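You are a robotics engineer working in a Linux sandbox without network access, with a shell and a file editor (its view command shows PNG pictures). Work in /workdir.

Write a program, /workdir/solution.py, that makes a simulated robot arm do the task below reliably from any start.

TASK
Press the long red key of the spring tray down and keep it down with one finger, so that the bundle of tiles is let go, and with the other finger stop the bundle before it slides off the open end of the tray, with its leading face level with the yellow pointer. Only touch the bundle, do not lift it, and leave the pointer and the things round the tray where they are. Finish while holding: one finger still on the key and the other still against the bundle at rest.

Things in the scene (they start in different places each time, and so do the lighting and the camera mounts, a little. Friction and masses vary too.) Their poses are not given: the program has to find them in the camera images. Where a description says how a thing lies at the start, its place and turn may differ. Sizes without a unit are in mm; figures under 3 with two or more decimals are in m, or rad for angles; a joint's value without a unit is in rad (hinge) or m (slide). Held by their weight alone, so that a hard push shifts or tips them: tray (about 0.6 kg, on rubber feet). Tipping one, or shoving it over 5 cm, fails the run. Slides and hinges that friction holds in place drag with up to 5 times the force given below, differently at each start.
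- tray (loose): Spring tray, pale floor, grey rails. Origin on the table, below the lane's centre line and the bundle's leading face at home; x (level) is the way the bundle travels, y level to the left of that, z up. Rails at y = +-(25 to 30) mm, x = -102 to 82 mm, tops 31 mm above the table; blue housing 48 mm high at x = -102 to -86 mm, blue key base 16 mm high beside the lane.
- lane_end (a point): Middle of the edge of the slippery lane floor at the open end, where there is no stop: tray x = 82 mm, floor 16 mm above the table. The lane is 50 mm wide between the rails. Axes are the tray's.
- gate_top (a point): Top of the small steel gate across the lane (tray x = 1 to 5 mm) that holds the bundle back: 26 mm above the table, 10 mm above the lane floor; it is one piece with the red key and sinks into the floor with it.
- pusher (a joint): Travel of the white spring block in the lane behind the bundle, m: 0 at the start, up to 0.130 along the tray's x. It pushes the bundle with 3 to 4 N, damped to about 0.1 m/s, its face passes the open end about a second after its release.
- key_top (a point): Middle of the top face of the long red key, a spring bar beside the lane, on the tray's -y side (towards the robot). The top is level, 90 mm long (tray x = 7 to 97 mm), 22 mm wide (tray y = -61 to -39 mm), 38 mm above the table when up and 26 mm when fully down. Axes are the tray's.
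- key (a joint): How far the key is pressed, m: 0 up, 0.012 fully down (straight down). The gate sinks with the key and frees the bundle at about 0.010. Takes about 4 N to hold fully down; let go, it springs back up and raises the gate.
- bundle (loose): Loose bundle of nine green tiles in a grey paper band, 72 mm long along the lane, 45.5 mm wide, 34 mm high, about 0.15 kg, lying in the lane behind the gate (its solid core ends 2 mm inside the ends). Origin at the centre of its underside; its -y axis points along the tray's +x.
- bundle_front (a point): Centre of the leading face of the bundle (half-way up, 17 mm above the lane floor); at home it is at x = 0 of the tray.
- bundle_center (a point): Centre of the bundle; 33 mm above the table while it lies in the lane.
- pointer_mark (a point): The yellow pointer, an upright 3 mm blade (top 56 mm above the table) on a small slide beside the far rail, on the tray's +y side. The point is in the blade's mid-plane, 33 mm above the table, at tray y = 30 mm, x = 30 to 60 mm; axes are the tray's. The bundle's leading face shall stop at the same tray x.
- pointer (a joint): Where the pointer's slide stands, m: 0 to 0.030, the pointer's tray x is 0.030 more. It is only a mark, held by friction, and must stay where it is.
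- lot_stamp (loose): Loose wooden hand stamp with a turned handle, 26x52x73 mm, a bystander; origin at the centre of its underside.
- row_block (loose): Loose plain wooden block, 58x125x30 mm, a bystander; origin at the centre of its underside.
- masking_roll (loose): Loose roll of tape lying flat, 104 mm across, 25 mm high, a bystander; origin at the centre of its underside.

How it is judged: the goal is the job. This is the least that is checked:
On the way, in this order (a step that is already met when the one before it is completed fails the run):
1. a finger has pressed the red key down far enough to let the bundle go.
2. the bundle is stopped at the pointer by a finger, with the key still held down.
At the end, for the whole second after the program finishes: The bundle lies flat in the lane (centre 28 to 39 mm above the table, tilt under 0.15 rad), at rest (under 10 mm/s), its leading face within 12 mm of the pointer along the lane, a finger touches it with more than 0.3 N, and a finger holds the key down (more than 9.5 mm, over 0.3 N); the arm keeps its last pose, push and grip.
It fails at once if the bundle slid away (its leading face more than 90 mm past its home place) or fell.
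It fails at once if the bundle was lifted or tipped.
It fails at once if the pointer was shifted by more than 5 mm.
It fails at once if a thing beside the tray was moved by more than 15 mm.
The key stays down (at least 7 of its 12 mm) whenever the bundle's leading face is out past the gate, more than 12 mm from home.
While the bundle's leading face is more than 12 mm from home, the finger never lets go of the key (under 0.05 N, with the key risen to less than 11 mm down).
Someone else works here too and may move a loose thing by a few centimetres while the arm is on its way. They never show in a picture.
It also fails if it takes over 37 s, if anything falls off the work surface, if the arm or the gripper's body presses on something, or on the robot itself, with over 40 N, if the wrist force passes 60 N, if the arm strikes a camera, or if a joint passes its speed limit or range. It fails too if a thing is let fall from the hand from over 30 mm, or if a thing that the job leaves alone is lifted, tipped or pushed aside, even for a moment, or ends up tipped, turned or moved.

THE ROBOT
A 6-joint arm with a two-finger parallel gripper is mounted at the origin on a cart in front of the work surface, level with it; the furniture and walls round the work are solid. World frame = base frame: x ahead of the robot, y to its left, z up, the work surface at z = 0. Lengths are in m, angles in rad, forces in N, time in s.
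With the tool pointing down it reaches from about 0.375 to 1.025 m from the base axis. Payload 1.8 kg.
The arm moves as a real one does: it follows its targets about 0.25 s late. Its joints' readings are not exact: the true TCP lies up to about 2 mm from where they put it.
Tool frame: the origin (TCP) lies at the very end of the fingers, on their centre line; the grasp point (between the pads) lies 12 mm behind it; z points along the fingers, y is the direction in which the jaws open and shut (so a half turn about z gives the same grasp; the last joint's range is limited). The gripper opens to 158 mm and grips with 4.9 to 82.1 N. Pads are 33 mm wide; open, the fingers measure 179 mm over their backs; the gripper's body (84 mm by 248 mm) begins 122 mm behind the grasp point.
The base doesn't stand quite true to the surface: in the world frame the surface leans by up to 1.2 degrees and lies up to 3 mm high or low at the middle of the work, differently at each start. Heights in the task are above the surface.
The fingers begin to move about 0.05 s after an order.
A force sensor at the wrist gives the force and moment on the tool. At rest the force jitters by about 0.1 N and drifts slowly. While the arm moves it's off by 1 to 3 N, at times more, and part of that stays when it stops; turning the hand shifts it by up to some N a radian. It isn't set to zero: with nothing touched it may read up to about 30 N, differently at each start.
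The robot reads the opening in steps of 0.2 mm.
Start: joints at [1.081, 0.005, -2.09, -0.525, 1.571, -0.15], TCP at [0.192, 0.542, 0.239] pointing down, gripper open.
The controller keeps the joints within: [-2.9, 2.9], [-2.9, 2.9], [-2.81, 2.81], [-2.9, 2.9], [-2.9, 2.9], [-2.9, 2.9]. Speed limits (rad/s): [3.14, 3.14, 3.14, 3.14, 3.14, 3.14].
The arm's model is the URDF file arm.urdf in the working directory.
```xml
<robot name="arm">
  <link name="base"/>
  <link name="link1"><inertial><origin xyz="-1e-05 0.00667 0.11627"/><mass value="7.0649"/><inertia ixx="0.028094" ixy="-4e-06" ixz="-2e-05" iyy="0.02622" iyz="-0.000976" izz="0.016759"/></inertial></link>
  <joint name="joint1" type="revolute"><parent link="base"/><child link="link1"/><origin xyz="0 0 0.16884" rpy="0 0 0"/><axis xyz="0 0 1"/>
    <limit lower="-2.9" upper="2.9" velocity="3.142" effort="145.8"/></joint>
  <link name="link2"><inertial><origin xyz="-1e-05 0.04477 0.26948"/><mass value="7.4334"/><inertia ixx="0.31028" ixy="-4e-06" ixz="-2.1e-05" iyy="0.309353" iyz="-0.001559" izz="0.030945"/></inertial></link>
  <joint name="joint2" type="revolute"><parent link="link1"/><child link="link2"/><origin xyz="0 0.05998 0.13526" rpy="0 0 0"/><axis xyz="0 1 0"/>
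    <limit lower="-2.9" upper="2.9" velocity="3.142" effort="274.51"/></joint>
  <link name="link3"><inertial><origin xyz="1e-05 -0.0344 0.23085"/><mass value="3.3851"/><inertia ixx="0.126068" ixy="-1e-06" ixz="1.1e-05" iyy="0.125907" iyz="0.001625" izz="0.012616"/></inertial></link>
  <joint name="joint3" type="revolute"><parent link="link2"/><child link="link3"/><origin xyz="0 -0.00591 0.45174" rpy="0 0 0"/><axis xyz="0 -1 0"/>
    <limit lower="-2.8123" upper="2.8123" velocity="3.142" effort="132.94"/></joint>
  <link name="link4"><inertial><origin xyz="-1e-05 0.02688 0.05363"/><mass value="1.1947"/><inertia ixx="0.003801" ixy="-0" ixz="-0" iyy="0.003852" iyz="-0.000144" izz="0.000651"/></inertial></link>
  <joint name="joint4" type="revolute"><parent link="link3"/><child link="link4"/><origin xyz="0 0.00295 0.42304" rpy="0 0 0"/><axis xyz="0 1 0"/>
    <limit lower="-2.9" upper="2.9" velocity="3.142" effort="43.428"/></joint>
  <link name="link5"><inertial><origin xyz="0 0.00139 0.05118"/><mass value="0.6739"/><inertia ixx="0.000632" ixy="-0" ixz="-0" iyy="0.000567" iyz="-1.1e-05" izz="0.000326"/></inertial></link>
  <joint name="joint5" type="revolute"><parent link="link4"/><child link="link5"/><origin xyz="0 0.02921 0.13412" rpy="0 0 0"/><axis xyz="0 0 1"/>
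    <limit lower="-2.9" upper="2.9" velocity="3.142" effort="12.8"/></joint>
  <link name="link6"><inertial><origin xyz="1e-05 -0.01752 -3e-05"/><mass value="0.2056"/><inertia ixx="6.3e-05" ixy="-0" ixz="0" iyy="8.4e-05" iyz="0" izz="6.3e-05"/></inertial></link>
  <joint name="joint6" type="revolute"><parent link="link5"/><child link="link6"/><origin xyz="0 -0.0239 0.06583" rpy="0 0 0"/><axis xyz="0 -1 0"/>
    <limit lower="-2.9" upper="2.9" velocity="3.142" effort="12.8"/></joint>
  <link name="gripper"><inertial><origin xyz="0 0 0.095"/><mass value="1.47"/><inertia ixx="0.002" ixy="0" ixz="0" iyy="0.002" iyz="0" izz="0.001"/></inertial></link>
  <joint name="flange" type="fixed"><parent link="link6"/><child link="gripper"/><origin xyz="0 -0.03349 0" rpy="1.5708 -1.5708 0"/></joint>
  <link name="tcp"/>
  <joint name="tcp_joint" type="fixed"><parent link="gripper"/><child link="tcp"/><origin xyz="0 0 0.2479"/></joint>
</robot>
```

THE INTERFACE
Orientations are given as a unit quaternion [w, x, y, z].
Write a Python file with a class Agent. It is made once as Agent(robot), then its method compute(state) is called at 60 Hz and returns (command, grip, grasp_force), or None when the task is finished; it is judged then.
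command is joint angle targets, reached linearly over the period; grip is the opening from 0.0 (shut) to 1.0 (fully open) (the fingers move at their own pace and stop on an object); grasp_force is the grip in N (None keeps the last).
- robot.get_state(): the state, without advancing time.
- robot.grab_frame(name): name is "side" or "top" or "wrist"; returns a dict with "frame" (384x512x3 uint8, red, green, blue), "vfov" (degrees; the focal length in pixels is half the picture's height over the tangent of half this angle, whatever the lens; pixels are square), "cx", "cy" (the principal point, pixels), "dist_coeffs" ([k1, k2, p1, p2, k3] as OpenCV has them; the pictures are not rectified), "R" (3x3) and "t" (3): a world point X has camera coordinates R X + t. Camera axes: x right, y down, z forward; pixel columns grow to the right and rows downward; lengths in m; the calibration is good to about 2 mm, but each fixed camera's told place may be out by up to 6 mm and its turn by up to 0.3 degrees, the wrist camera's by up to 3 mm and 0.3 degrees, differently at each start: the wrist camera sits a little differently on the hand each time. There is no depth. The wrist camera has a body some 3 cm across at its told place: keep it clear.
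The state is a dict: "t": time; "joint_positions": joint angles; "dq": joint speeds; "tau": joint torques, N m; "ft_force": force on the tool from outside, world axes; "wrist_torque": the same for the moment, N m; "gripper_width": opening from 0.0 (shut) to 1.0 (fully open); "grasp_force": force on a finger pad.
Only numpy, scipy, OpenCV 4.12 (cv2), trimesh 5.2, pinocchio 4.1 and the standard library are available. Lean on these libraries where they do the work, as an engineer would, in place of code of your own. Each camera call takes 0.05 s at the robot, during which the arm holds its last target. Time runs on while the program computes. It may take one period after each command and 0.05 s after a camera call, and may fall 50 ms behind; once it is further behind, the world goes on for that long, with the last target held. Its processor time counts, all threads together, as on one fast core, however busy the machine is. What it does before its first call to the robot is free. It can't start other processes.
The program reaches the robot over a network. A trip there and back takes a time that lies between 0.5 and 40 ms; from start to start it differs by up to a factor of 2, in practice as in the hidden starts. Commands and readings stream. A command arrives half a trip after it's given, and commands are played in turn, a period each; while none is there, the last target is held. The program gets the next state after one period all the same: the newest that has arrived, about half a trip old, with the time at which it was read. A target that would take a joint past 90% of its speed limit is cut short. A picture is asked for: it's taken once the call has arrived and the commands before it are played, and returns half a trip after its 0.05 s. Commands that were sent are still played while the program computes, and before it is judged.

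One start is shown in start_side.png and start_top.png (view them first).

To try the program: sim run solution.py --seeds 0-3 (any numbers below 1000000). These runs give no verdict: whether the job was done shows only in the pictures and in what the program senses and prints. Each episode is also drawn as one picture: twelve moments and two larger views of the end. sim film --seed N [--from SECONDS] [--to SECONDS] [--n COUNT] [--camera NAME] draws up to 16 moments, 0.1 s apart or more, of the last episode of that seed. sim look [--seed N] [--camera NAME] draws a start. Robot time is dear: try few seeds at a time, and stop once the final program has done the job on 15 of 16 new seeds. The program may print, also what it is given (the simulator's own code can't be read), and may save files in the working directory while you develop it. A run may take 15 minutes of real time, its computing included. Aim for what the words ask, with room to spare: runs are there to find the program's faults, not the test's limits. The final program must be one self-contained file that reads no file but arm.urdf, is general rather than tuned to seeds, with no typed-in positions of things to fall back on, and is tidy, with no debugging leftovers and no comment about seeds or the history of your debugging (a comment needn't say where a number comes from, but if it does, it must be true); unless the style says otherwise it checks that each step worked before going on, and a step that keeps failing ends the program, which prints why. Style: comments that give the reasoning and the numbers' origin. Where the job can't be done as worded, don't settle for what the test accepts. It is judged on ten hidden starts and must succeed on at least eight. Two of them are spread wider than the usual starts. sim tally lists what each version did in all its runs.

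View /workdir/start_side.png

View /workdir/start_top.png

```bash
cd /workdir; ls -la; sim --help; cat arm.urdf | head -50; nproc
```

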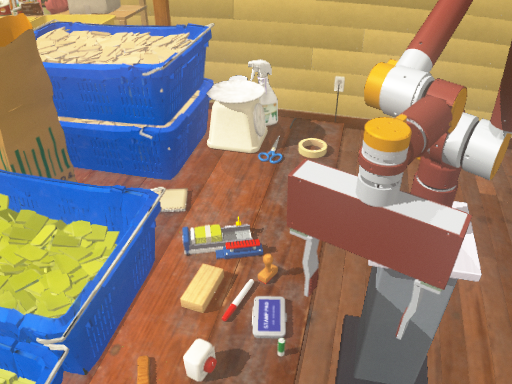

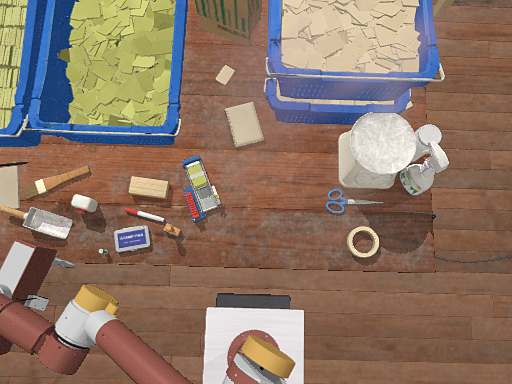

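```text
total 672
drwxr-xr-x  3 agent agent   4096 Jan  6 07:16 .
drwxr-xr-x 23 root  root    4096 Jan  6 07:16 ..
-rw-r--r--  1 agent agent   3046 Jan  1  1970 arm.urdf
drwxr-xr-x  2 agent agent   4096 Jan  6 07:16 pics
-rw-r--r--  1 agent agent 313143 Jan  1  1970 start_side.png
-rw-r--r--  1 agent agent 354561 Jan  1  1970 start_top.png
usage: sim [-h] {run,look,film,tally} ...

positional arguments:
  {run,look,film,tally}

options:
  -h, --help            show this help message and exit
<robot name="arm">
  <link name="base"/>
  <link name="link1"><inertial><origin xyz="-1e-05 0.00667 0.11627"/><mass value="7.0649"/><inertia ixx="0.028094" ixy="-4e-06" ixz="-2e-05" iyy="0.02622" iyz="-0.000976" izz="0.016759"/></inertial></link>
  <joint name="joint1" type="revolute"><parent link="base"/><child link="link1"/><origin xyz="0 0 0.16884" rpy="0 0 0"/><axis xyz="0 0 1"/>
    <limit lower="-2.9" upper="2.9" velocity="3.142" effort="145.8"/></joint>
  <link name="link2"><inertial><origin xyz="-1e-05 0.04477 0.26948"/><mass value="7.4334"/><inertia ixx="0.31028" ixy="-4e-06" ixz="-2.1e-05" iyy="0.309353" iyz="-0.001559" izz="0.030945"/></inertial></link>
  <joint name="joint2" type="revolute"><parent link="link1"/><child link="link2"/><origin xyz="0 0.05998 0.13526" rpy="0 0 0"/><axis xyz="0 1 0"/>
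    <limit lower="-2.9" upper="2.9" velocity="3.142" effort="274.51"/></joint>
  <link name="link3"><inertial><origin xyz="1e-05 -0.0344 0.23085"/><mass value="3.3851"/><inertia ixx="0.126068" ixy="-1e-06" ixz="1.1e-05" iyy="0.125907" iyz="0.001625" izz="0.012616"/></inertial></link>
  <joint name="joint3" type="revolute"><parent link="link2"/><child link="link3"/><origin xyz="0 -0.00591 0.45174" rpy="0 0 0"/><axis xyz="0 -1 0"/>
    <limit lower="-2.8123" upper="2.8123" velocity="3.142" effort="132.94"/></joint>
  <link name="link4"><inertial><origin xyz="-1e-05 0.02688 0.05363"/><mass value="1.1947"/><inertia ixx="0.003801" ixy="-0" ixz="-0" iyy="0.003852" iyz="-0.000144" izz="0.000651"/></inertial></link>
  <joint name="joint4" type="revolute"><parent link="link3"/><child link="link4"/><origin xyz="0 0.00295 0.42304" rpy="0 0 0"/><axis xyz="0 1 0"/>
    <limit lower="-2.9" upper="2.9" velocity="3.142" effort="43.428"/></joint>
  <link name="link5"><inertial><origin xyz="0 0.00139 0.05118"/><mass value="0.6739"/><inertia ixx="0.000632" ixy="-0" ixz="-0" iyy="0.000567" iyz="-1.1e-05" izz="0.000326"/></inertial></link>
  <joint name="joint5" type="revolute"><parent link="link4"/><child link="link5"/><origin xyz="0 0.02921 0.13412" rpy="0 0 0"/><axis xyz="0 0 1"/>
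    <limit lower="-2.9" upper="2.9" velocity="3.142" effort="12.8"/></joint>
  <link name="link6"><inertial><origin xyz="1e-05 -0.01752 -3e-05"/><mass value="0.2056"/><inertia ixx="6.3e-05" ixy="-0" ixz="0" iyy="8.4e-05" iyz="0" izz="6.3e-05"/></inertial></link>
  <joint name="joint6" type="revolute"><parent link="link5"/><child link="link6"/><origin xyz="0 -0.0239 0.06583" rpy="0 0 0"/><axis xyz="0 -1 0"/>
    <limit lower="-2.9" upper="2.9" velocity="3.142" effort="12.8"/></joint>
  <link name="gripper"><inertial><origin xyz="0 0 0.095"/><mass value="1.47"/><inertia ixx="0.002" ixy="0" ixz="0" iyy="0.002" iyz="0" izz="0.001"/></inertial></link>
  <joint name="flange" type="fixed"><parent link="link6"/><child link="gripper"/><origin xyz="0 -0.03349 0" rpy="1.5708 -1.5708 0"/></joint>
  <link name="tcp"/>
  <joint name="tcp_joint" type="fixed"><parent link="gripper"/><child link="tcp"/><origin xyz="0 0 0.2479"/></joint>
</robot>4
```

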